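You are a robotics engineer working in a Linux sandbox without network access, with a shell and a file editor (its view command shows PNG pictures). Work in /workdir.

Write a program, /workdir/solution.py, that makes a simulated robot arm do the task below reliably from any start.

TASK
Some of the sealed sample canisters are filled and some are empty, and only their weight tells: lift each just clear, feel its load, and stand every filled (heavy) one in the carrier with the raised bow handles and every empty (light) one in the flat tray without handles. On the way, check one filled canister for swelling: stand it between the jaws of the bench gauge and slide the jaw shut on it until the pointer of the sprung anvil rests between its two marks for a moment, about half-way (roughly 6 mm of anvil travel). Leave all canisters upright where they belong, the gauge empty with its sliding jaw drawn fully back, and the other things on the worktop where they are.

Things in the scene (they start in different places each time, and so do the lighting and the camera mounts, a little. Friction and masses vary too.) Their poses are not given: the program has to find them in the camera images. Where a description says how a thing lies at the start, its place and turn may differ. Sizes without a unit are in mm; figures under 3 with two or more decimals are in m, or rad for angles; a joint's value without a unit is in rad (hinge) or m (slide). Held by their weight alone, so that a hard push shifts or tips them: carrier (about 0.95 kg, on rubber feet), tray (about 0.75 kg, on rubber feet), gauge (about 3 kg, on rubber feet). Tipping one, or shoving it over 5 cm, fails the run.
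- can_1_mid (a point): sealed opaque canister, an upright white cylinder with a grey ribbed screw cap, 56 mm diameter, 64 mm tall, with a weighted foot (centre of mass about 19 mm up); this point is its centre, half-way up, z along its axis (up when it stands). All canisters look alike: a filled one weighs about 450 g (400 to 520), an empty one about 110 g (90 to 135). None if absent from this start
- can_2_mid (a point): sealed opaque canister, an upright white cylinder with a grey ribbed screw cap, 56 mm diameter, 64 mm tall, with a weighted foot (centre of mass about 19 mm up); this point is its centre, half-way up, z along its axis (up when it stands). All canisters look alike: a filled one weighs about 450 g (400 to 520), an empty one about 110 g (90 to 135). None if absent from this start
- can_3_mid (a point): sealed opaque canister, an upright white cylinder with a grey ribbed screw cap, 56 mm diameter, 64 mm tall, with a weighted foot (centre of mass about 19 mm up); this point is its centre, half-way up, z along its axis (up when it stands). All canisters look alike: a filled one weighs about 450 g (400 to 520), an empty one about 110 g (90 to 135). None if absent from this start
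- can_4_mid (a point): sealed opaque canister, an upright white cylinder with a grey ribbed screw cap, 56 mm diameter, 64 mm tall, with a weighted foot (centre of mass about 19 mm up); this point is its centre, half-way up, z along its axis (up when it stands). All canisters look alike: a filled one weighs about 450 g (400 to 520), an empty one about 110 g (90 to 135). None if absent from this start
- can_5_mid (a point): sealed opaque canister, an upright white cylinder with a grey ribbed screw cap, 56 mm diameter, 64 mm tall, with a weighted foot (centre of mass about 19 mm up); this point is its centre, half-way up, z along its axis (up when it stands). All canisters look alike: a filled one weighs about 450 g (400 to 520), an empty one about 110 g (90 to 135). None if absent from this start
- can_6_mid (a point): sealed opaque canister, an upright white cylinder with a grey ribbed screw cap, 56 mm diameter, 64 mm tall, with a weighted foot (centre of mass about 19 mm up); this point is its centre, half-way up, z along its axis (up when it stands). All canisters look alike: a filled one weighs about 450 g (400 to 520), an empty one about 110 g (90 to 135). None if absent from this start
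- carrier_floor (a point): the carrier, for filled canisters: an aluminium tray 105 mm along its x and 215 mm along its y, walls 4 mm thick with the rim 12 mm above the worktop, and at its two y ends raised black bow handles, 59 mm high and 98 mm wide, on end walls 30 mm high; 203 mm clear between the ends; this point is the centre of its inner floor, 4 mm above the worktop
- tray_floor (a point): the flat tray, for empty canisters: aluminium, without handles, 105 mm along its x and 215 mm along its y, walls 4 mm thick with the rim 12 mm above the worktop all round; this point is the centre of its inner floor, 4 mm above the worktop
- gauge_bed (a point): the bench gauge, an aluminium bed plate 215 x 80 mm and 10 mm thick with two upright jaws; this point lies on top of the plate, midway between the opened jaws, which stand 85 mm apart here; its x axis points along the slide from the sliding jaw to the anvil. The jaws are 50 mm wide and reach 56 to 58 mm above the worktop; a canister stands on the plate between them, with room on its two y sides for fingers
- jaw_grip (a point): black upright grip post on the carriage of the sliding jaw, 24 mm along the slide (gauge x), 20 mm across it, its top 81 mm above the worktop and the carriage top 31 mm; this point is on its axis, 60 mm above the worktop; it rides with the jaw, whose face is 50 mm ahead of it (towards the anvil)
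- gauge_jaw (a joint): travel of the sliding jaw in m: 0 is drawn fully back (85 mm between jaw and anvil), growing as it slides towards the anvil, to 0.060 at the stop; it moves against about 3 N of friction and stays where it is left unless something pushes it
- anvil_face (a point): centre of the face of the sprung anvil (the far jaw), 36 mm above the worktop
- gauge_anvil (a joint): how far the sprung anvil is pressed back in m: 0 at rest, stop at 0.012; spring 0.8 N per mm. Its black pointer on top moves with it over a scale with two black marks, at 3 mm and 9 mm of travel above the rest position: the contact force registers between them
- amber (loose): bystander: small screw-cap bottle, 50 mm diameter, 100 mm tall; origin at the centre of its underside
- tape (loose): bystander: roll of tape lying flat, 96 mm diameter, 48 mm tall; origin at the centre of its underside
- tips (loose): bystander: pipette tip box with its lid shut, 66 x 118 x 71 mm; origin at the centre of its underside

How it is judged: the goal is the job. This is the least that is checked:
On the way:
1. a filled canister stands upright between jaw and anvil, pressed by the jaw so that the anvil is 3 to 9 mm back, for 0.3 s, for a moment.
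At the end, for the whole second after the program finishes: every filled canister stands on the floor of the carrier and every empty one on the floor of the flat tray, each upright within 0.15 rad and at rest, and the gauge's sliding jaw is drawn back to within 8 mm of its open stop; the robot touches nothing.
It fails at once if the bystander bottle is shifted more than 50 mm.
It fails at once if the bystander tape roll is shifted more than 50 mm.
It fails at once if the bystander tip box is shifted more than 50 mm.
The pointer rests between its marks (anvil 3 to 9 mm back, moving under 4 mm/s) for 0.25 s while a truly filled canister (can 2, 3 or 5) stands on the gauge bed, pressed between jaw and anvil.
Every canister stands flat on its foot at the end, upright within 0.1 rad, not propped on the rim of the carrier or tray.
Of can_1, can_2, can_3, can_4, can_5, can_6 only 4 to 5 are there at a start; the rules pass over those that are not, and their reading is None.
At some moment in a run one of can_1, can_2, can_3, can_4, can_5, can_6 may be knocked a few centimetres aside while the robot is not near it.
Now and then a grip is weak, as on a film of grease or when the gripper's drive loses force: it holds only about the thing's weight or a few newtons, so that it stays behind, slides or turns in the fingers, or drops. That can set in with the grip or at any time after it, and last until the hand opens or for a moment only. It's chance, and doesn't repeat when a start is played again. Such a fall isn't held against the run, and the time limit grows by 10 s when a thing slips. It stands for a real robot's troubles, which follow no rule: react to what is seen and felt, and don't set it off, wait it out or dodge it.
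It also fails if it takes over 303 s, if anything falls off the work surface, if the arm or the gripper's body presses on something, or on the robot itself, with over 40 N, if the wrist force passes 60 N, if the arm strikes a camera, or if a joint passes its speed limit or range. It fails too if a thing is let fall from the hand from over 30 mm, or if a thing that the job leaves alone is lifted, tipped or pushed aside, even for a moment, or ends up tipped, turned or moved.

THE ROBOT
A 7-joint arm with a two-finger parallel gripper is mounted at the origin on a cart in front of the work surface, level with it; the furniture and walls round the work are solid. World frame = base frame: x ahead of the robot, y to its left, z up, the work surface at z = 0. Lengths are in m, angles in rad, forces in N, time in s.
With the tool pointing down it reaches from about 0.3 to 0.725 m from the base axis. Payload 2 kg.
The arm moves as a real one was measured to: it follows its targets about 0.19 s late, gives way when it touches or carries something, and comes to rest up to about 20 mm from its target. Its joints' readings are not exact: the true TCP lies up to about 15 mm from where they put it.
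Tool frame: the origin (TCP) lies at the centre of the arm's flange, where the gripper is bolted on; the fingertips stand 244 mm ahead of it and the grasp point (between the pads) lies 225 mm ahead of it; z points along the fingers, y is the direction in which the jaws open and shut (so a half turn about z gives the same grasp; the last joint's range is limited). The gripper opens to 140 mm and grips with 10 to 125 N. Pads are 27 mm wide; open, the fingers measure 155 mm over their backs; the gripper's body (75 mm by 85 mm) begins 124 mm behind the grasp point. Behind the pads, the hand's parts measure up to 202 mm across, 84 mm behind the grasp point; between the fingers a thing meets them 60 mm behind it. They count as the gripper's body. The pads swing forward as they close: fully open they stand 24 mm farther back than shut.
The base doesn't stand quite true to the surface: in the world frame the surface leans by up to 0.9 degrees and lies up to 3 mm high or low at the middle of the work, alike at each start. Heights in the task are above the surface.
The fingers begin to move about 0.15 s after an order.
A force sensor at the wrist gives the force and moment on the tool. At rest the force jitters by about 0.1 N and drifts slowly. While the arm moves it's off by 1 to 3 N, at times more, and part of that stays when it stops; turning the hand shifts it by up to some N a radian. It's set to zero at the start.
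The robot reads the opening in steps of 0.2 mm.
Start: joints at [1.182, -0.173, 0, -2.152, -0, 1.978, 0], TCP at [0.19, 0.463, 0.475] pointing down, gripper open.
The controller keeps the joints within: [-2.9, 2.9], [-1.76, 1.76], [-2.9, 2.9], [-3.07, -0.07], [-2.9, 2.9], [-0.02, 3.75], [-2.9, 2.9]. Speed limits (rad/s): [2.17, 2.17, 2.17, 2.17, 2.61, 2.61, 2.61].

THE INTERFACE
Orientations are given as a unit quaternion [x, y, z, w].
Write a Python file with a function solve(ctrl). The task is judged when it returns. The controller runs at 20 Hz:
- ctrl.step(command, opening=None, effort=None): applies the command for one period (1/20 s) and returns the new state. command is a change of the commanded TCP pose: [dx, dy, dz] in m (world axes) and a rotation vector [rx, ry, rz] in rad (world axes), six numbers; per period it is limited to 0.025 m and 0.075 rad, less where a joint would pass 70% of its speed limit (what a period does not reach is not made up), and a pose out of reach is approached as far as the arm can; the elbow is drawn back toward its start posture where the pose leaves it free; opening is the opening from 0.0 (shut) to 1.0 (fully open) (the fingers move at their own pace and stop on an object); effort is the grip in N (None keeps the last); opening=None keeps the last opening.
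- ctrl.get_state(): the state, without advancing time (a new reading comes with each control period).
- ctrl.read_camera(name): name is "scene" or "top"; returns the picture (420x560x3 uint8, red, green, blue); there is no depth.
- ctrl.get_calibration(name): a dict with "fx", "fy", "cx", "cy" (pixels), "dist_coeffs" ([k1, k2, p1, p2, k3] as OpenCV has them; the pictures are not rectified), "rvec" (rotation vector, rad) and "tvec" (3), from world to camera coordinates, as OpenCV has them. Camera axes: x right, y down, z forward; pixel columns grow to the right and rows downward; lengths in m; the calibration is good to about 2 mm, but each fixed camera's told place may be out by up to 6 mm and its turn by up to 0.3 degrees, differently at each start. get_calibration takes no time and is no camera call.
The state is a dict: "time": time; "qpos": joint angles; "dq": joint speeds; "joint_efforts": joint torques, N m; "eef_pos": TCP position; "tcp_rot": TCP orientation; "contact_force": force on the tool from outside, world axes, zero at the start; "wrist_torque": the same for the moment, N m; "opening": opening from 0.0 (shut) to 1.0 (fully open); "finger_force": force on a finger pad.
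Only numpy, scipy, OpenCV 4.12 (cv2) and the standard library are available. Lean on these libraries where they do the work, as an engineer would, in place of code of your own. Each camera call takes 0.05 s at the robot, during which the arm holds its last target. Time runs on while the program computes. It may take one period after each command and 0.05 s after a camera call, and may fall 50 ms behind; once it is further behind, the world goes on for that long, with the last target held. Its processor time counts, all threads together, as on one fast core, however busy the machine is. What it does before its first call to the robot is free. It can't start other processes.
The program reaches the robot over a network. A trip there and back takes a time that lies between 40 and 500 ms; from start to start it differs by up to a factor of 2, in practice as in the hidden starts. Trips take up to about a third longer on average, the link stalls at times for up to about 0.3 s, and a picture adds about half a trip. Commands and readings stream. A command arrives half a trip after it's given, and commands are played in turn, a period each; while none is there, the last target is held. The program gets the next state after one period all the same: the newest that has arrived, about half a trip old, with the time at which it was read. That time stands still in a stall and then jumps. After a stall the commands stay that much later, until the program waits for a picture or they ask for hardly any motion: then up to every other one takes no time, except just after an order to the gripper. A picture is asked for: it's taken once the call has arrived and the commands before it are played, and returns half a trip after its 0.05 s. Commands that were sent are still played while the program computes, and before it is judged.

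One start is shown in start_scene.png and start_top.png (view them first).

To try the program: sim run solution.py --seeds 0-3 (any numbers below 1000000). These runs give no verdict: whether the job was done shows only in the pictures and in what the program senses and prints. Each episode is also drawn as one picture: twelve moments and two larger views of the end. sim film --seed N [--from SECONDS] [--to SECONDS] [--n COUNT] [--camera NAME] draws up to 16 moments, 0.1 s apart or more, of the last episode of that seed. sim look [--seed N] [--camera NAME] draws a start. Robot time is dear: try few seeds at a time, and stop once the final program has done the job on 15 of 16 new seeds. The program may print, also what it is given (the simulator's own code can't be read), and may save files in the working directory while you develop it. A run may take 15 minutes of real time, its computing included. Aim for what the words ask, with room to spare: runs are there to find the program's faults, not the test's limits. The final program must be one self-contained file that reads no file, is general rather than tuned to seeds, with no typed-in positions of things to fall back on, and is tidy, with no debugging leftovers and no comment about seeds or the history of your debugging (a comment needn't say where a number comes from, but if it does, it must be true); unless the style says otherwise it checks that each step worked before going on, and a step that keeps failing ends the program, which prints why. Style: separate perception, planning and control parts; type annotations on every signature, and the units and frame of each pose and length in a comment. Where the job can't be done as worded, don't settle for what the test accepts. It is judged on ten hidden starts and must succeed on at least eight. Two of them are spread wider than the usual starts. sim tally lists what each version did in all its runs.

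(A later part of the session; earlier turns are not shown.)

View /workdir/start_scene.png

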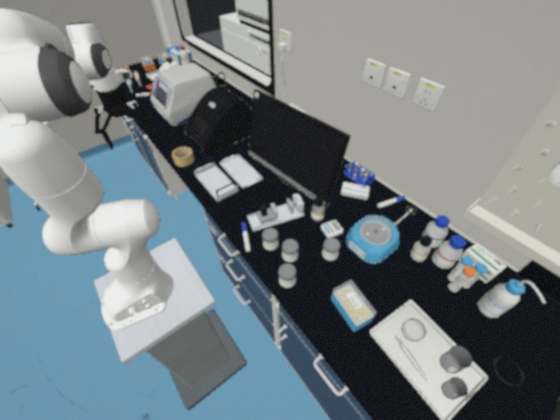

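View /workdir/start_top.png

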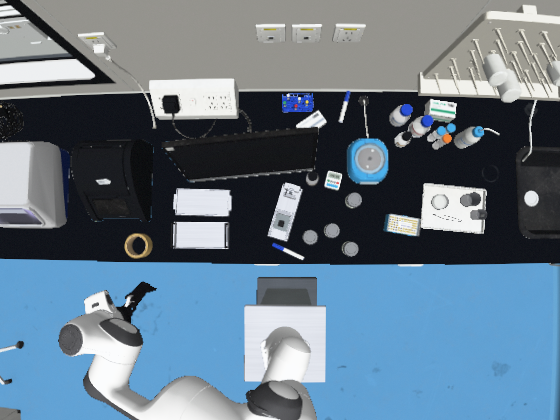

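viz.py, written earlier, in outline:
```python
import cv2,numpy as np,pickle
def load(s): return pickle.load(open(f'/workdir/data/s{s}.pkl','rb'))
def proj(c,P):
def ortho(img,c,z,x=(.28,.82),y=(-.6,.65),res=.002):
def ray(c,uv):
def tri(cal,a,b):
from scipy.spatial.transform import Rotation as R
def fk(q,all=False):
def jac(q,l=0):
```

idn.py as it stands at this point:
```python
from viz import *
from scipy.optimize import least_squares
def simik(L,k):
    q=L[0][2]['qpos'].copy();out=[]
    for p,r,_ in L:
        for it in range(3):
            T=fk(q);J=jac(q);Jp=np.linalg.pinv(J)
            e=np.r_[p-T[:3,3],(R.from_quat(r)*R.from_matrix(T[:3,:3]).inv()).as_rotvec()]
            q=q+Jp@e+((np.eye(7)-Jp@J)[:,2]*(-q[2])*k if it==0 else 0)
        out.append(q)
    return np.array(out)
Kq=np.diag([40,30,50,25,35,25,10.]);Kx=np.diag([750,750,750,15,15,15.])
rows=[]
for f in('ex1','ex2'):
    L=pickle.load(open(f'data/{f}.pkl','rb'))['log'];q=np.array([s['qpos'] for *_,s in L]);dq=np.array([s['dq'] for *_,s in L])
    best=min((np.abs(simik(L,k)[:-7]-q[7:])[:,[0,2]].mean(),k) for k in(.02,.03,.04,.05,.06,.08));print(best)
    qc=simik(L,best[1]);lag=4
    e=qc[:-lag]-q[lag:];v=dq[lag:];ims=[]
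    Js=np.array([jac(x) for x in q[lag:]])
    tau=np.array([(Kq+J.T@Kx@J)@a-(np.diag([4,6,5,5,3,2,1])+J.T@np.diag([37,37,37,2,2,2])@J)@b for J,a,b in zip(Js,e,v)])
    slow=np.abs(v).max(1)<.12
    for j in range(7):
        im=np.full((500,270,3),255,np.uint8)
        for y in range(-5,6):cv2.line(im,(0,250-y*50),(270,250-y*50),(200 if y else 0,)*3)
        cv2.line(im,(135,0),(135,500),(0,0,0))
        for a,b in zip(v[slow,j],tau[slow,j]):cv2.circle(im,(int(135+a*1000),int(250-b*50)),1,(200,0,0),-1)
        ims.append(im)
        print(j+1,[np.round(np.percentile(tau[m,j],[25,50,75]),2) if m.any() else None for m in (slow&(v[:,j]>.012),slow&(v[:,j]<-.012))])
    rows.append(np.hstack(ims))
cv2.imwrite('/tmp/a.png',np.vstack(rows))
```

```bash
cd /workdir; cat > p1.py <<'E'
"""Sort sealed canisters by weight and check one filled canister in the bench gauge.

Units are m, rad, N and s. Unless a comment says otherwise, poses are in the BENCH frame:
the robot's base frame, levelled so that z = 0 is the worktop. The HAND frame has the tool's
axes and its origin between the tips of the shut fingers.

Parts: geometry and calibration, perception, planning, control, and the job that uses them.
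"""
from __future__ import annotations

from collections import deque
from dataclasses import dataclass
from typing import Any, Callable

import cv2
import numpy as np
from scipy import ndimage
from scipy.optimize import least_squares
from scipy.spatial.transform import Rotation

Array = np.ndarray
UP = np.array([0.0, 0.0, 1.0])

# Sizes of the things, m; heights are above the worktop.
CAN_RADIUS, CAN_HEIGHT = 0.028, 0.064
TRAY_HALF = np.array([0.0525, 0.1075])          # outside, tray x and y
TRAY_CLEAR_HALF = np.array([0.0485, 0.1015])    # inside, tray x and y
TRAY_FLOOR, TRAY_RIM, BOW_HEIGHT = 0.004, 0.012, 0.059
TRAY_TAB_END = 0.1175                           # tray y of the flat tray's end tabs
PLATE_HALF = np.array([0.1075, 0.040])          # gauge plate, gauge x and y
PLATE_TOP, POST_TOP = 0.010, 0.081
BED_FROM_PLATE = 0.016                          # gauge x from the plate's centre to gauge_bed
JAW_GAP = 0.085                                 # between the opened jaws
POST_OPEN = -JAW_GAP / 2 - 0.050                # gauge x of the post, from gauge_bed, jaw open
POST_WIDTH = 0.020
MONITOR_EDGE_HEIGHT = 0.063                     # silver lower edge of the monitor's screen

# The robot, m.
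TIP_AHEAD = 0.244                               # flange to shut fingertips, tool z
FULL_OPENING = 0.140
PAD_HALF_WIDTH, FINGER_THICKNESS = 0.0135, 0.011
LINK_OVERHANG = 0.033                           # finger links beyond the pad faces, tool y
REACH = (0.30, 0.76)                            # from the base axis
LINKS = ((0, 0.333, 0), (0, 0, -1), (0, 0.316, 1), (0.0825, 0, 1), (-0.0825, 0.384, -1),
         (0, 0, 1), (0.088, 0.107, 1))          # modified DH: a, d, twist in quarter turns


class StepFailed(Exception):
    """A step did not work; the message says why."""


# ======================================================================================
# Geometry and calibration
# ======================================================================================

@dataclass(frozen=True)
class Pose:
    """Pose of the hand frame."""
    position: Array      # m, bench frame
    rotation: Rotation   # hand axes to bench axes


@dataclass(frozen=True)
class Fixture:
    """A tray or the gauge, lying flat on the worktop."""
    centre: Array        # xy, m, bench frame
    yaw: float           # rad, bench x to the fixture's x

    @property
    def axes(self) -> Array:
        """Columns: the fixture's x and y axes, bench frame."""
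        c, s = np.cos(self.yaw), np.sin(self.yaw)
        return np.array([[c, -s], [s, c]])

    def to_bench(self, local: Any) -> Array:
        """Points (..., 2), m, from the fixture's frame to the bench frame."""
        return self.centre + np.asarray(local) @ self.axes.T

    def to_local(self, xy: Array) -> Array:
        """Points (..., 2), m, from the bench frame to the fixture's frame."""
        return (xy - self.centre) @ self.axes

    def covers(self, xy: Array, half: Array) -> bool:
        """Whether a point (m, bench frame) is within the half sizes (m) about the centre."""
        return bool(np.all(np.abs(self.to_local(xy)) < half))


def at_height(xy: Any, z: float) -> Array:
    """Points (..., 2) raised to the height z; m, bench frame."""
    return np.insert(np.asarray(xy, float), 2, z, axis=-1)


def heading(angle: Any) -> Array:
    """Unit vectors (..., 2) at the given angles from the x axis, rad."""
    return np.stack([np.cos(angle), np.sin(angle)], axis=-1)


def joint_frames(joints: Array) -> Array:
    """Frames (7, 4, 4) of the joints, m, base frame; the last is the flange."""
    frame, frames = np.eye(4), []
    for (a, d, twist), angle in zip(LINKS, joints):
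        ct, st, c, s = 1 - abs(twist), twist, np.cos(angle), np.sin(angle)
        frame = frame @ np.array([[c, -s, 0, a], [s * ct, c * ct, -st, -d * st],
                                  [s * st, c * st, ct, d * ct], [0, 0, 0, 1]])
        frames.append(frame)
    return np.array(frames)


@dataclass(frozen=True)
class PlanGrid:
    """Raster over the worktop: rows run along bench x, columns along bench y."""
    origin: Array            # xy of cell (0, 0), m, bench frame
    cell: float              # m
    shape: tuple[int, int]

    def to_bench(self, cells: Any) -> Array:
        """(row, column) to xy, m, bench frame."""
        return self.origin + np.asarray(cells) * self.cell

    def sample(self, raster: Array, xy: Array) -> Array:
        """Values of a raster at points (..., 2), m, bench frame."""
        cells = np.moveaxis((xy - self.origin) / self.cell, -1, 0)
        return ndimage.map_coordinates(raster, cells, order=1, mode="nearest")


BENCH_GRID = PlanGrid(np.array([0.26, -0.68]), 0.002, (270, 680))   # what the arm can reach


@dataclass(frozen=True)
class Camera:
    """Pinhole camera with lens distortion."""
    matrix: Array
    distortion: Array
    rotation: Array      # 3 x 3, bench axes to camera axes
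    centre: Array        # m, bench frame

    @staticmethod
    def from_calibration(told: dict[str, Any]) -> Camera:
        """The camera as the robot tells it (base frame)."""
        matrix = np.array([[told["fx"], 0, told["cx"]], [0, told["fy"], told["cy"]], [0, 0, 1]])
        rotation = Rotation.from_rotvec(np.ravel(told["rvec"])).as_matrix()
        return Camera(matrix, np.array(told["dist_coeffs"], float), rotation,
                      -rotation.T @ np.ravel(told["tvec"]))

    def project(self, points: Array) -> Array:
        """Pixels (..., 2) of points (..., 3), m, bench frame."""
        local = (points.reshape(-1, 3) - self.centre) @ self.rotation.T
        pixels, _ = cv2.projectPoints(local, np.zeros(3), np.zeros(3), self.matrix, self.distortion)
        return pixels.reshape(points.shape[:-1] + (2,))

    def along_ray(self, points: Array, z: float) -> Array:
        """Where the lines of sight through points (..., 3) are at height z; m, bench frame."""
        rays = points - self.centre
        return self.centre + rays * (z - self.centre[2]) / rays[..., 2:]

    def plan_view(self, image: Array, z: float, grid: PlanGrid = BENCH_GRID) -> Array:
        """The image resampled on the grid, true to scale for things at height z (m)."""
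        corner = at_height(grid.origin, z) - self.centre
        cell_to_ray = self.rotation @ np.column_stack([[0, grid.cell, 0], [grid.cell, 0, 0], corner])
        maps = cv2.initUndistortRectifyMap(self.matrix, self.distortion, None,
                                           np.linalg.inv(cell_to_ray), grid.shape[::-1], cv2.CV_32FC1)
        return cv2.remap(image, *maps, cv2.INTER_LINEAR, borderMode=cv2.BORDER_REPLICATE)


class Calibration:
    """Estimates the errors of joint readings, camera mounts and bench level, so that the
    cameras and the arm agree on the bench frame."""

    CAMERA_SLOTS = {"top": slice(10, 16), "scene": slice(16, 22)}
    # Expected size of each error: joint offsets (rad); bench lean about x and y (rad) and
    # height (m); then shift (m) and turn (rad) of each camera.
    PRIOR = np.array([0.008] * 7 + [0.009, 0.009, 0.003] + ([0.003] * 3 + [0.0025] * 3) * 2)
    PIVOT = np.array([0.5, 0.0, 0.0])     # middle of the work, m, base frame
    PIXEL_NOISE, TOUCH_NOISE = 0.4, 0.0008    # px, m

    def __init__(self, told: dict[str, Camera]) -> None:
        self.told = told
        self.sightings: list[tuple[Array, Array]] = []   # joints, pixel in the top camera
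        self.touches: list[tuple[Array, float]] = []     # joints, height touched (m)
        self.ties: list[tuple[Array, Array]] = []        # a cap's pixel in the top and scene camera
        self._adopt(np.zeros(len(self.PRIOR)))

    def _adopt(self, errors: Array) -> None:
        self.errors = errors
        self.level = Rotation.from_rotvec([errors[7], errors[8], 0]).as_matrix()

    def _to_bench(self, point: Array) -> Array:
        return self.level @ (point - self.PIVOT) + self.PIVOT + self.errors[9] * UP

    def hand(self, joints: Array) -> Pose:
        """True pose of the hand for a joint reading."""
        flange = joint_frames(joints + self.errors[:7])[-1]
        return Pose(self._to_bench(flange[:3, 3] + TIP_AHEAD * flange[:3, 2]),
                    Rotation.from_matrix(self.level @ flange[:3, :3]))

    def camera(self, name: str) -> Camera:
        """The named camera in the bench frame."""
        told, error = self.told[name], self.errors[self.CAMERA_SLOTS[name]]
        turn = self.level @ Rotation.from_rotvec(error[3:]).as_matrix()
        return Camera(told.matrix, told.distortion, told.rotation @ turn.T,
                      self._to_bench(told.centre + error[:3]))

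    def misfit(self) -> Array:
        """Residuals of all observations, in multiples of their noise."""
        top, scene = self.camera("top"), self.camera("scene")
        parts = [(top.project(self.hand(joints).position) - pixel) / self.PIXEL_NOISE
                 for joints, pixel in self.sightings]
        parts += [[(self.hand(joints).position[2] - z) / self.TOUCH_NOISE] for joints, z in self.touches]
        for in_top, in_scene in self.ties:
            ray = cv2.undistortPoints(in_top.reshape(1, 1, 2), top.matrix, top.distortion).ravel()
            cap = top.along_ray(top.centre + np.append(ray, 1) @ top.rotation, CAN_HEIGHT)
            parts.append((scene.project(cap) - in_scene) / self.PIXEL_NOISE)
        return np.concatenate(parts)

    def solve(self) -> None:
        """Fit the errors to all observations so far."""
        def residuals(scaled: Array) -> Array:
            self._adopt(scaled * self.PRIOR)
            return np.concatenate([self.misfit(), scaled])
        fit = least_squares(residuals, self.errors / self.PRIOR, loss="soft_l1", f_scale=2.5, max_nfev=6)
        self._adopt(fit.x * self.PRIOR)


# ======================================================================================
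# Perception
# ======================================================================================

def grey(image: Array) -> Array:
    return image.mean(axis=2, dtype=np.float32)


def disc(radius: float) -> Array:
    """Round kernel; radius in cells."""
    size = 2 * int(round(radius)) + 1
    return cv2.getStructuringElement(cv2.MORPH_ELLIPSE, (size, size))


def disc_mean(raster: Array, radius: float) -> Array:
    """Mean of a bench-grid raster over a disc of the radius (m) about each cell."""
    kernel = disc(radius / BENCH_GRID.cell).astype(np.float32)
    return cv2.filter2D(raster, -1, kernel / kernel.sum())


def above_worktop(plan: Array) -> Array:
    """How much brighter each cell is than the black worktop around it; the floor counts as 0."""
    value = cv2.blur(plan.max(axis=2), (3, 3))
    excess = value - cv2.blur(cv2.morphologyEx(value, cv2.MORPH_OPEN, np.ones((121, 121))), (41, 41))
    blue, _ = ndimage.label(plan[..., 2] > plan[..., 0] + 35)
    floor = np.isin(blue, blue[0][blue[0] > 0])
    excess[cv2.dilate(floor.astype(np.uint8), disc(3)) > 0] = 0
    return excess


def first_dark_edge(camera: Camera, image: Array, points: Array, normals: Array, span: float) -> Array:
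    """Walk over points (n, 3) along normals (n, 2), from -span to span (m, bench frame), and
    return where the image first falls half-way to its darkest: m along the normal, or nan."""
    steps = np.linspace(-span, span, 33)
    pixels = camera.project(points[:, None] + steps[:, None] * at_height(normals, 0)[:, None])
    profile = ndimage.map_coordinates(image, [pixels[..., 1], pixels[..., 0]], order=1)
    bright, dark = profile[:, :4].mean(axis=1), profile.min(axis=1)
    level = profile - ((bright + dark) / 2)[:, None]
    rows, after = np.arange(len(points)), np.argmax(level < 0, axis=1)
    fraction = level[rows, after] / (level[rows, after] - level[rows, after - 1] - 1e-6)
    edge = steps[after] - fraction * (steps[1] - steps[0])
    return np.where((bright - dark > 40) & (after > 0), edge, np.nan)


def fit_outline(camera: Camera, image: Array, start: Fixture,
                outline: list[tuple[Array, Array]]) -> Fixture:
    """Refine a fixture's pose on the edges of its bright face. The outline lists points
    (x, y, z; m) with their outward normals (x, y), in the fixture's frame."""
    points, normals = (np.array(part, float) for part in zip(*outline))
    lever = points[:, 0] * normals[:, 1] - points[:, 1] * normals[:, 0]
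    design = np.column_stack([normals, lever, np.ones(len(points))])   # shift, turn, edge bloom
    fixture = start
    for span in (0.012, 0.008):
        world = np.column_stack([fixture.to_bench(points[:, :2]), points[:, 2]])
        edge = first_dark_edge(camera, image, world, normals @ fixture.axes.T, span)
        seen = np.isfinite(edge)
        if seen.mean() < 0.5:
            raise StepFailed("the outline of a tray or of the gauge is not clear in the picture")
        fit = least_squares(lambda p: (design[seen] @ p - edge[seen]) / 0.0015, np.zeros(4), loss="soft_l1")
        fixture = Fixture(fixture.to_bench(fit.x[:2]), fixture.yaw + fit.x[2])
    return fixture


def straight_edge(axis: int, offset: float, half_length: float, z: float) -> list[tuple[Array, Array]]:
    """Outline points of an edge that crosses the fixture's axis (0: x, 1: y) at the offset; m."""
    normal, along = np.eye(2)[axis], np.eye(2)[1 - axis]
    return [(at_height(normal * offset + along * t, z), normal * np.sign(offset))
            for t in np.arange(-half_length, half_length, 0.003)]


def match_rectangles(metal: Array, half: Array, count: int) -> list[Fixture]:
    """The best separate rectangles of the half sizes (m) in a bench-grid mask."""
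    grid = PlanGrid(BENCH_GRID.origin, 2 * BENCH_GRID.cell, metal[::2, ::2].shape)
    mask = cv2.blur(metal.astype(np.float32), (3, 3))[::2, ::2]
    offsets = np.moveaxis(np.mgrid[-36:37, -36:37], 0, -1) * grid.cell
    yaws = np.radians(np.arange(-88, 90, 4))
    scores = []
    for yaw in yaws:
        outside = (np.abs(Fixture(np.zeros(2), yaw).to_local(offsets)) - half).max(axis=-1)
        inner, border = outside < 0, (outside > 0.002) & (outside < 0.012)
        scores.append(cv2.filter2D(mask, -1, (inner / inner.sum() - 0.6 * border / border.sum())))
    best, best_yaw = np.max(scores, axis=0), yaws[np.argmax(scores, axis=0)]
    cells = grid.to_bench(np.moveaxis(np.indices(grid.shape), 0, -1))
    best[np.linalg.norm(cells, axis=-1) > REACH[1]] = 0
    found = []
    for _ in range(count):
        peak = np.unravel_index(np.argmax(best), best.shape)
        if best[peak] < 0.65:
            raise StepFailed("a tray or the gauge is not to be seen")
        found.append(Fixture(cells[peak], float(best_yaw[peak])))
        best[np.all(np.abs(found[-1].to_local(cells)) < 1.7 * half, axis=-1)] = 0
    return found


def metal_mask(camera: Camera, image: Array) -> Array:
    """Bench-grid mask of what is bright and colourless."""
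    plan = camera.plan_view(image, TRAY_RIM)
    return (above_worktop(plan) > 50) & (np.ptp(plan, axis=2) < 40)


def find_trays(camera: Camera, image: Array) -> tuple[Fixture, Fixture]:
    """The carrier and the flat tray, from the top camera while both are empty."""
    brightness = grey(image)
    plan = camera.plan_view(brightness, TRAY_RIM)

    def end_brightness(tray: Fixture) -> float:
        """The bows draw a dark line across each end of the carrier."""
        lines = np.stack(np.meshgrid(np.linspace(-0.02, 0.02, 9), np.linspace(0.08, 0.108, 15)), axis=-1)
        return sum(BENCH_GRID.sample(plan, tray.to_bench(lines * end)).mean(axis=1).min() for end in (1, -1))

    carrier, tray = sorted(match_rectangles(metal_mask(camera, image), TRAY_HALF, 2), key=end_brightness)
    sides = [point for side in (1, -1) for point in straight_edge(0, side * TRAY_HALF[0], 0.085, 0.008)]
    carrier_ends, tray_ends = [], []
    for end in (1, -1):
        bow_hides_floor = end * carrier.to_local(camera.centre[:2])[1] > TRAY_CLEAR_HALF[1]
        carrier_ends += straight_edge(1, end * TRAY_CLEAR_HALF[1], 0.036,
                                      BOW_HEIGHT - 0.003 if bow_hides_floor else TRAY_FLOOR)
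        tray_ends += straight_edge(1, end * TRAY_TAB_END, 0.022, TRAY_RIM)
    return (fit_outline(camera, brightness, carrier, sides + carrier_ends),
            fit_outline(camera, brightness, tray, sides + tray_ends))


def find_post(camera: Camera, image: Array, gauge: Fixture) -> tuple[float, float]:
    """Travel of the sliding jaw (m) and how dark its black post looks there (0 to 1)."""
    travels = np.arange(-0.008, 0.066, 0.0005)
    patch = np.stack(np.meshgrid(np.linspace(-0.012, 0.012, 13), np.linspace(-0.006, 0.006, 5)), axis=-1)
    local = patch.reshape(-1, 2) + np.outer(POST_OPEN + travels, [1, 0])[:, None]
    pixels = camera.project(at_height(gauge.to_bench(local), 0.060))
    level = ndimage.map_coordinates(grey(image), [pixels[..., 1], pixels[..., 0]], order=1).mean(axis=1)
    darkness = 1 - level / level.max()
    weight = np.maximum(darkness - 0.85 * darkness.max(), 0) + 1e-9
    return float(np.average(travels, weights=weight)), float(darkness.max())


def find_gauge(camera: Camera, image: Array) -> Fixture:
    """The gauge, with its origin at gauge_bed, from the top camera while it is empty."""
    brightness = grey(image)
    plate, = match_rectangles(metal_mask(camera, image), PLATE_HALF, 1)
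    plan = camera.plan_view(brightness, 0.03)
    strip = np.stack(np.meshgrid(np.linspace(0.03, 0.085, 20), np.linspace(-0.02, 0.02, 11)), axis=-1)
    ahead, behind = (BENCH_GRID.sample(plan, plate.to_bench(strip * end)).mean() for end in (1, -1))
    if ahead < behind:   # the carriage makes its own end the darker one
        plate = Fixture(plate.centre, plate.yaw + np.pi)
    outline = straight_edge(0, -PLATE_HALF[0], 0.03, 0.008)
    for side in (1, -1):
        outline += straight_edge(1, side * PLATE_HALF[1], 0.09, 0.008)
    plate = fit_outline(camera, brightness, plate, outline)
    gauge = Fixture(plate.to_bench([BED_FROM_PLATE, 0]), plate.yaw)
    if find_post(camera, image, gauge)[1] < 0.4:
        raise StepFailed("the gauge's grip post is not to be seen")
    return gauge


def find_monitor_edge(camera: Camera, image: Array) -> Array | None:
    """Two points (2, 2; m, bench frame) on the lower edge of the monitor, which shows as a long
    thin bright line; None if there is no such line."""
    plan = camera.plan_view(grey(image), MONITOR_EDGE_HEIGHT)
    ridge = cv2.morphologyEx(plan, cv2.MORPH_TOPHAT, np.ones((9, 1))) > 15
    ridge &= cv2.morphologyEx(plan, cv2.MORPH_OPEN, np.ones((9, 1))) < 90
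    lines = cv2.HoughLinesP(ridge.astype(np.uint8), 1, np.pi / 720, 120, minLineLength=140, maxLineGap=8)
    if lines is None:
        return None
    ends = BENCH_GRID.to_bench(lines.reshape(-1, 2, 2)[..., ::-1])
    return ends[np.argmax(np.linalg.norm(ends[:, 0] - ends[:, 1], axis=1))]


def cap_score(camera: Camera, image: Array) -> Array:
    """For each cell of the bench grid, how much it looks like the centre of a canister's cap:
    a plain, light, colourless disc with a round rim (about 0 to 1)."""
    plan = cv2.GaussianBlur(camera.plan_view(image, CAN_HEIGHT), (0, 0), 0.8)
    brightness = grey(plan)
    gx, gy = cv2.Sobel(brightness, -1, 0, 1) / 8, cv2.Sobel(brightness, -1, 1, 0) / 8
    energy = gx ** 2 + gy ** 2
    x, y = np.mgrid[-17:18, -17:18] * BENCH_GRID.cell
    ring = np.exp(-0.5 * ((np.hypot(x, y) - CAN_RADIUS) / 0.0015) ** 2)
    angle, ring = 2 * np.arctan2(y, x), ring / ring.sum()
    rim = (cv2.filter2D((gx ** 2 - gy ** 2) / (energy + 9), -1, ring * np.cos(angle))
           + cv2.filter2D(2 * gx * gy / (energy + 9), -1, ring * np.sin(angle)))
    texture = disc_mean(np.sqrt(energy), 0.015)
    capable = (disc_mean(brightness, 0.02) > 80) & (disc_mean(np.ptp(plan, axis=2), 0.02) < 32)
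    return (rim - 0.15 * np.maximum(texture - 1.5, 0)) * capable


def score_peaks(score: Array, threshold: float) -> list[Array]:
    """Separate peaks of a bench-grid score that are within reach; xy, m, bench frame."""
    peaks = np.argwhere((score > threshold) & (score == cv2.dilate(score, disc(20))))
    return [xy for xy in BENCH_GRID.to_bench(peaks) if REACH[0] < np.linalg.norm(xy) < REACH[1]]


def refine_cap(camera: Camera, image: Array, xy: Array) -> Array:
    """Centre of a cap near xy (m, bench frame), from the half of its rim that faces away from
    the camera; the near half merges with the canister's side."""
    away = xy - camera.centre[:2]
    normals = heading(np.arctan2(away[1], away[0]) + np.linspace(-1.7, 1.7, 48))
    steps = np.linspace(-0.006, 0.006, 25)
    pixels = camera.project(at_height(xy + (CAN_RADIUS + steps[:, None]) * normals[:, None], CAN_HEIGHT))
    profile = ndimage.map_coordinates(grey(image), [pixels[..., 1], pixels[..., 0]], order=1)
    slope = np.gradient(profile, axis=1) ** 2 + 1e-6
    edge, contrast = slope @ steps / slope.sum(axis=1), np.minimum(np.ptp(profile, axis=1) / 50, 1)
    fit = least_squares(lambda shift: contrast * (normals @ shift - edge) / 0.001, np.zeros(2), loss="soft_l1")
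    return xy + fit.x


def find_fingertips(camera: Camera, image: Array, empty: Array, hand: Pose) -> Array | None:
    """Pixel of the shut fingertips, by matching their black outline near the expected pose against
    a picture of the same place without the hand; None if they are not clearly seen."""
    zoom, radius, search, black = 5, 6, 9, 20.0
    corners = [[x * PAD_HALF_WIDTH, y * half, z] for x in (1, -1) for y in (1, -1)
               for half, z in ((0.006, 0.0), (0.011, -0.064))]      # m, hand frame
    tip = camera.project(hand.position)
    outline = (camera.project(hand.position + hand.rotation.apply(corners)) - tip + radius) * zoom
    finger = np.zeros((2 * radius * zoom + 1,) * 2, np.float32)
    cv2.fillConvexPoly(finger, cv2.convexHull(np.int32(outline * 16)), 1.0, shift=4)
    finger = cv2.GaussianBlur(finger, (0, 0), 0.5 * zoom)
    window = disc(radius * zoom).astype(np.float32)
    warp = np.column_stack([np.eye(2) / zoom, tip - radius - search])
    size = (2 * (radius + search) * zoom + 1,) * 2
    now, before = (cv2.warpAffine(grey(picture), warp, size, flags=cv2.INTER_LINEAR | cv2.WARP_INVERSE_MAP)
                   - black for picture in (image, empty))

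    def total(raster: Array, weights: Array) -> Array:
        return cv2.matchTemplate(raster, window * weights, cv2.TM_CCORR)

    lost = before - now
    hidden = total(before ** 2, finger ** 2)
    cost = (total(lost ** 2, window) - 2 * total(lost * before, finger) + hidden) / (hidden + 1)
    least, _, place, _ = cv2.minMaxLoc(cost)
    return tip + np.array(place) / zoom - search if least < 0.15 else None


def clutter_map(camera: Camera, image: Array) -> Array:
    """Bench-grid mask of the things that stand on the worktop."""
    footprint = np.ones(BENCH_GRID.shape, np.uint8)
    for z in (0.015, 0.055):   # what shows at both heights is rid of most of its parallax
        footprint &= above_worktop(camera.plan_view(image, z)) > 25
    for contour in cv2.findContours(footprint, cv2.RETR_EXTERNAL, cv2.CHAIN_APPROX_SIMPLE)[0]:
        if cv2.minEnclosingCircle(contour)[1] * BENCH_GRID.cell < 0.04:   # fills in black lids
            cv2.fillConvexPoly(footprint, cv2.convexHull(contour), 1)
    return footprint > 0
E
cat > tp.py <<'E'
import time,sys
from viz import load,ortho
from p1 import *
L=[]
for s in range(24):
    d=load(s);cam=Camera.from_calibration(d['cal']['top']);sc=Camera.from_calibration(d['cal']['scene']);im=np.mean(d['img']['top'],0).astype(np.float32);si=d['img']['scene'][0].astype(np.float32)
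    t=time.process_time()
    c,tr=find_trays(cam,im);g=find_gauge(cam,im);m=find_monitor_edge(cam,im);S=cap_score(cam,im);S2=cap_score(sc,si)
    pk=score_peaks(S,.3);cl=clutter_map(cam,im);tv=find_post(cam,im,g)
    print(s,'%.2f'%(time.process_time()-t),c.centre.round(3),tr.centre.round(3),g.centre.round(3),round(g.yaw,2),np.round(tv,4),m.round(3).ravel(),sorted([round(float(BENCH_GRID.sample(S,p[None])[0]),2) for p in pk]),sorted([round(float(BENCH_GRID.sample(S2,p[None])[0]),2) for p in score_peaks(S2,.3)]))
    v=cam.plan_view(im,.012).astype(np.uint8).copy();v[cl,0]=v[cl,0]//2+100
    P=lambda xy:np.int32((np.array(xy)-BENCH_GRID.origin)[...,::-1]/.002*16)
    q=np.array([[1,1],[1,-1],[-1,-1],[-1,1]])
    for f,h,col in((c,TRAY_HALF,(255,0,0)),(tr,TRAY_HALF,(0,255,0)),(Fixture(g.to_bench([-BED_FROM_PLATE,0]),g.yaw),PLATE_HALF,(0,255,255))): cv2.polylines(v,[P(f.to_bench(q*h))],True,col,1,cv2.LINE_AA,4)
    cv2.polylines(v,[P(m)],False,(255,255,0),1,cv2.LINE_AA,4)
    for p in pk: cv2.circle(v,tuple(P(refine_cap(cam,im,p))),14*16,(0,255,0),1,cv2.LINE_AA,4)
    L.append(v[::-1,::-1][20:250,30:660])
cv2.imwrite('/tmp/a.png',np.vstack([np.hstack(L[i:i+3]) for i in range(0,24,3)])[...,::-1])
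E
python3 tp.py
```

View /tmp/a.png

```text
0 0.70 [0.511 0.225] [0.386 0.245] [ 0.548 -0.011] -0.31 [0.007  0.7285] [ 0.678 -0.112  0.634  0.37 ] [0.32, 0.32, 0.33, 0.33, 0.34, 0.38, 0.81, 0.87, 0.88, 0.89] [0.33, 0.33, 0.34, 0.35, 0.35, 0.36, 0.37, 0.37, 0.48, 0.91, 0.91, 0.91, 0.92]
1 0.68 [0.415 0.246] [0.542 0.277] [ 0.53 -0.03] 0.06 [0.0304 0.7468] [ 0.68  -0.106  0.628  0.384] [0.31, 0.32, 0.33, 0.33, 0.34, 0.9, 0.9, 0.91, 0.92] [0.31, 0.31, 0.31, 0.37, 0.37, 0.39, 0.48, 0.86, 0.91, 0.91, 0.92]
2 0.67 [0.445 0.232] [0.567 0.218] [ 0.552 -0.   ] -0.41 [0.0227 0.6935] [ 0.684 -0.104  0.64   0.38 ] [0.3, 0.3, 0.32, 0.32, 0.33, 0.33, 0.35, 0.81, 0.82, 0.84, 0.88, 0.95] [0.3, 0.35, 0.37, 0.38, 0.4, 0.5, 0.52, 0.92, 0.94, 0.94, 0.95, 0.95]
3 0.66 [0.407 0.354] [0.532 0.353] [0.521 0.078] -0.43 [0.0068 0.6207] [ 0.68  -0.118  0.634  0.372] [0.3, 0.3, 0.31, 0.32, 0.32, 0.32, 0.34, 0.35, 0.78, 0.81, 0.86, 0.87] [0.32, 0.33, 0.33, 0.35, 0.35, 0.37, 0.38, 0.45, 0.47, 0.91, 0.93, 0.93, 0.95]
4 0.68 [0.416 0.354] [0.537 0.335] [0.536 0.139] 0.25 [0.0114 0.7038] [ 0.678 -0.1    0.63   0.382] [0.31, 0.31, 0.32, 0.34, 0.34, 0.36, 0.37, 0.77, 0.8, 0.83, 0.84, 0.9] [0.3, 0.31, 0.32, 0.33, 0.33, 0.34, 0.35, 0.36, 0.37, 0.38, 0.47, 0.92, 0.93, 0.93, 0.93, 0.93]
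5 0.70 [0.54  0.264] [0.416 0.271] [0.557 0.059] 0.23 [0.0148 0.6209] [ 0.68  -0.102  0.638  0.38 ] [0.3, 0.31, 0.33, 0.33, 0.34, 0.34, 0.39, 0.76, 0.78, 0.79, 0.8, 0.82] [0.3, 0.31, 0.31, 0.32, 0.33, 0.35, 0.36, 0.38, 0.39, 0.92, 0.93, 0.94, 0.95, 0.96]
6 0.67 [0.401 0.267] [0.527 0.258] [ 0.531 -0.039] 0.02 [0.0436 0.6436] [ 0.678 -0.108  0.63   0.37 ] [0.31, 0.31, 0.32, 0.33, 0.34, 0.49, 0.85, 0.87, 0.87, 0.89] [0.33, 0.34, 0.34, 0.34, 0.35, 0.54, 0.59, 0.77, 0.94, 0.94, 0.95]
7 0.68 [0.411 0.254] [0.533 0.237] [ 0.556 -0.009] 0.27 [0.0299 0.6405] [ 0.678 -0.118  0.632  0.37 ] [0.31, 0.31, 0.31, 0.31, 0.36, 0.38, 0.83, 0.84, 0.85, 0.88, 0.9] [0.3, 0.31, 0.31, 0.31, 0.33, 0.35, 0.37, 0.38, 0.44, 0.45, 0.77, 0.93, 0.93, 0.93, 0.94]
8 0.66 [0.441 0.284] [0.564 0.273] [ 0.549 -0.061] 0.21 [0.0418 0.7048] [ 0.684 -0.116  0.634  0.376] [0.31, 0.31, 0.32, 0.36, 0.45, 0.82, 0.86, 0.87, 0.87] [0.3, 0.33, 0.34, 0.36, 0.38, 0.52, 0.55, 0.57, 0.84, 0.88, 0.88, 0.93]
9 0.64 [0.561 0.337] [0.434 0.354] [0.49  0.103] -0.29 [0.0462 0.6878] [ 0.69  -0.1    0.642  0.376] [0.31, 0.35, 0.35, 0.49, 0.8, 0.85, 0.86, 0.87] [0.32, 0.33, 0.33, 0.33, 0.34, 0.35, 0.37, 0.5, 0.64, 0.96, 0.96, 0.96, 0.97]
10 0.67 [0.403 0.259] [0.528 0.277] [0.546 0.016] -0.08 [0.047  0.6993] [ 0.682 -0.108  0.634  0.374] [0.31, 0.32, 0.33, 0.33, 0.37, 0.47, 0.81, 0.83, 0.85, 0.88, 0.93] [0.32, 0.33, 0.34, 0.36, 0.38, 0.55, 0.58, 0.62, 0.86, 0.87, 0.88]
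11 0.70 [0.519 0.265] [0.394 0.249] [ 0.502 -0.068] 0.29 [0.0374 0.7578] [ 0.67  -0.114  0.624  0.376] [0.3, 0.3, 0.31, 0.32, 0.32, 0.32, 0.36, 0.38, 0.8, 0.81, 0.84, 0.85] [0.33, 0.33, 0.38, 0.42, 0.55, 0.76, 0.92, 0.92, 0.93]
12 0.71 [0.537 0.354] [0.408 0.34 ] [ 0.552 -0.004] 0.14 [0.0038 0.6923] [ 0.684 -0.108  0.632  0.374] [0.31, 0.31, 0.32, 0.33, 0.34, 0.34, 0.82, 0.86, 0.89, 0.9] [0.3, 0.31, 0.33, 0.33, 0.35, 0.35, 0.36, 0.39, 0.42, 0.47, 0.93, 0.93, 0.94, 0.94]
13 0.68 [0.472 0.296] [0.589 0.294] [0.561 0.003] 0.05 [0.0042 0.6417] [ 0.692 -0.098  0.646  0.362] [0.3, 0.31, 0.31, 0.33, 0.35, 0.38, 0.8, 0.87, 0.87, 0.9] [0.33, 0.35, 0.35, 0.37, 0.37, 0.38, 0.4, 0.42, 0.85, 0.92, 0.92, 0.93]
14 0.66 [0.4   0.301] [0.519 0.294] [0.543 0.008] 0.14 [0.0298 0.6921] [ 0.678 -0.1    0.63   0.386] [0.3, 0.31, 0.32, 0.32, 0.32, 0.34, 0.37, 0.8, 0.83, 0.86, 0.88, 0.9] [0.32, 0.33, 0.35, 0.37, 0.37, 0.41, 0.45, 0.64, 0.64, 0.7, 0.85, 0.87]
15 0.69 [0.553 0.249] [0.432 0.242] [ 0.545 -0.035] 0.11 [0.0075 0.5791] [ 0.678 -0.1    0.632  0.374] [0.3, 0.31, 0.31, 0.32, 0.32, 0.37, 0.72, 0.78, 0.81, 0.82] [0.35, 0.36, 0.36, 0.36, 0.37, 0.38, 0.86, 0.94, 0.94, 0.95]
16 0.68 [0.459 0.304] [0.586 0.307] [ 0.532 -0.05 ] 0.01 [0.0315 0.701 ] [ 0.67  -0.114  0.636  0.25 ] [0.31, 0.31, 0.33, 0.35, 0.39, 0.86, 0.9, 0.93, 0.94] [0.31, 0.32, 0.33, 0.35, 0.36, 0.37, 0.38, 0.45, 0.58, 0.94, 0.94, 0.95, 0.95]
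17 0.68 [0.418 0.3  ] [0.547 0.287] [0.544 0.006] -0.36 [0.0442 0.6765] [ 0.672 -0.106  0.624  0.372] [0.31, 0.31, 0.31, 0.32, 0.44, 0.85, 0.85, 0.88, 0.89, 0.92] [0.3, 0.32, 0.35, 0.37, 0.38, 0.63, 0.77, 0.91, 0.92, 0.92, 0.93]
18 0.67 [0.411 0.225] [0.533 0.23 ] [ 0.499 -0.104] 0.16 [0.0328 0.7136] [ 0.68  -0.106  0.632  0.376] [0.3, 0.3, 0.3, 0.31, 0.37, 0.38, 0.87, 0.87, 0.89, 0.9, 0.91] [0.31, 0.31, 0.32, 0.32, 0.32, 0.34, 0.37, 0.5, 0.69, 0.71, 0.91, 0.92, 0.93]
19 0.67 [0.534 0.377] [0.405 0.374] [0.54  0.043] 0.02 [0.0264 0.6785] [ 0.682 -0.096  0.632  0.378] [0.3, 0.31, 0.34, 0.35, 0.35, 0.41, 0.77, 0.84, 0.85, 0.85] [0.3, 0.33, 0.35, 0.35, 0.37, 0.39, 0.71, 0.73, 0.81, 0.87]
20 0.70 [0.545 0.35 ] [0.415 0.328] [0.528 0.087] 0.29 [0.0089 0.7386] [ 0.674 -0.114  0.626  0.366] [0.31, 0.32, 0.33, 0.34, 0.34, 0.81, 0.86, 0.86, 0.89] [0.31, 0.34, 0.34, 0.34, 0.34, 0.36, 0.37, 0.52, 0.67, 0.69, 0.7, 0.71]
21 0.71 [0.513 0.324] [0.389 0.361] [0.544 0.096] 0.15 [0.0147 0.6132] [ 0.682 -0.106  0.642  0.378] [0.3, 0.31, 0.32, 0.32, 0.34, 0.37, 0.38, 0.8, 0.87, 0.89, 0.91, 0.93] [0.32, 0.32, 0.37, 0.38, 0.38, 0.85, 0.9, 0.92, 0.93, 0.94]
22 0.71 [0.549 0.297] [0.428 0.268] [ 0.502 -0.104] -0.49 [0.0336 0.6604] [ 0.68  -0.108  0.628  0.368] [0.31, 0.31, 0.31, 0.32, 0.32, 0.33, 0.34, 0.37, 0.78, 0.78, 0.82, 0.87] [0.31, 0.31, 0.31, 0.32, 0.32, 0.33, 0.34, 0.35, 0.43, 0.56, 0.6, 0.86, 0.91, 0.93]
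23 0.67 [0.521 0.3  ] [0.387 0.279] [ 0.527 -0.038] 0.15 [0.0406 0.7841] [ 0.684 -0.116  0.636  0.374] [0.31, 0.32, 0.33, 0.33, 0.34, 0.36, 0.47, 0.78, 0.8, 0.8, 0.81, 0.89] [0.32, 0.35, 0.35, 0.35, 0.37, 0.64, 0.81, 0.84, 0.88, 0.89, 0.93]
```

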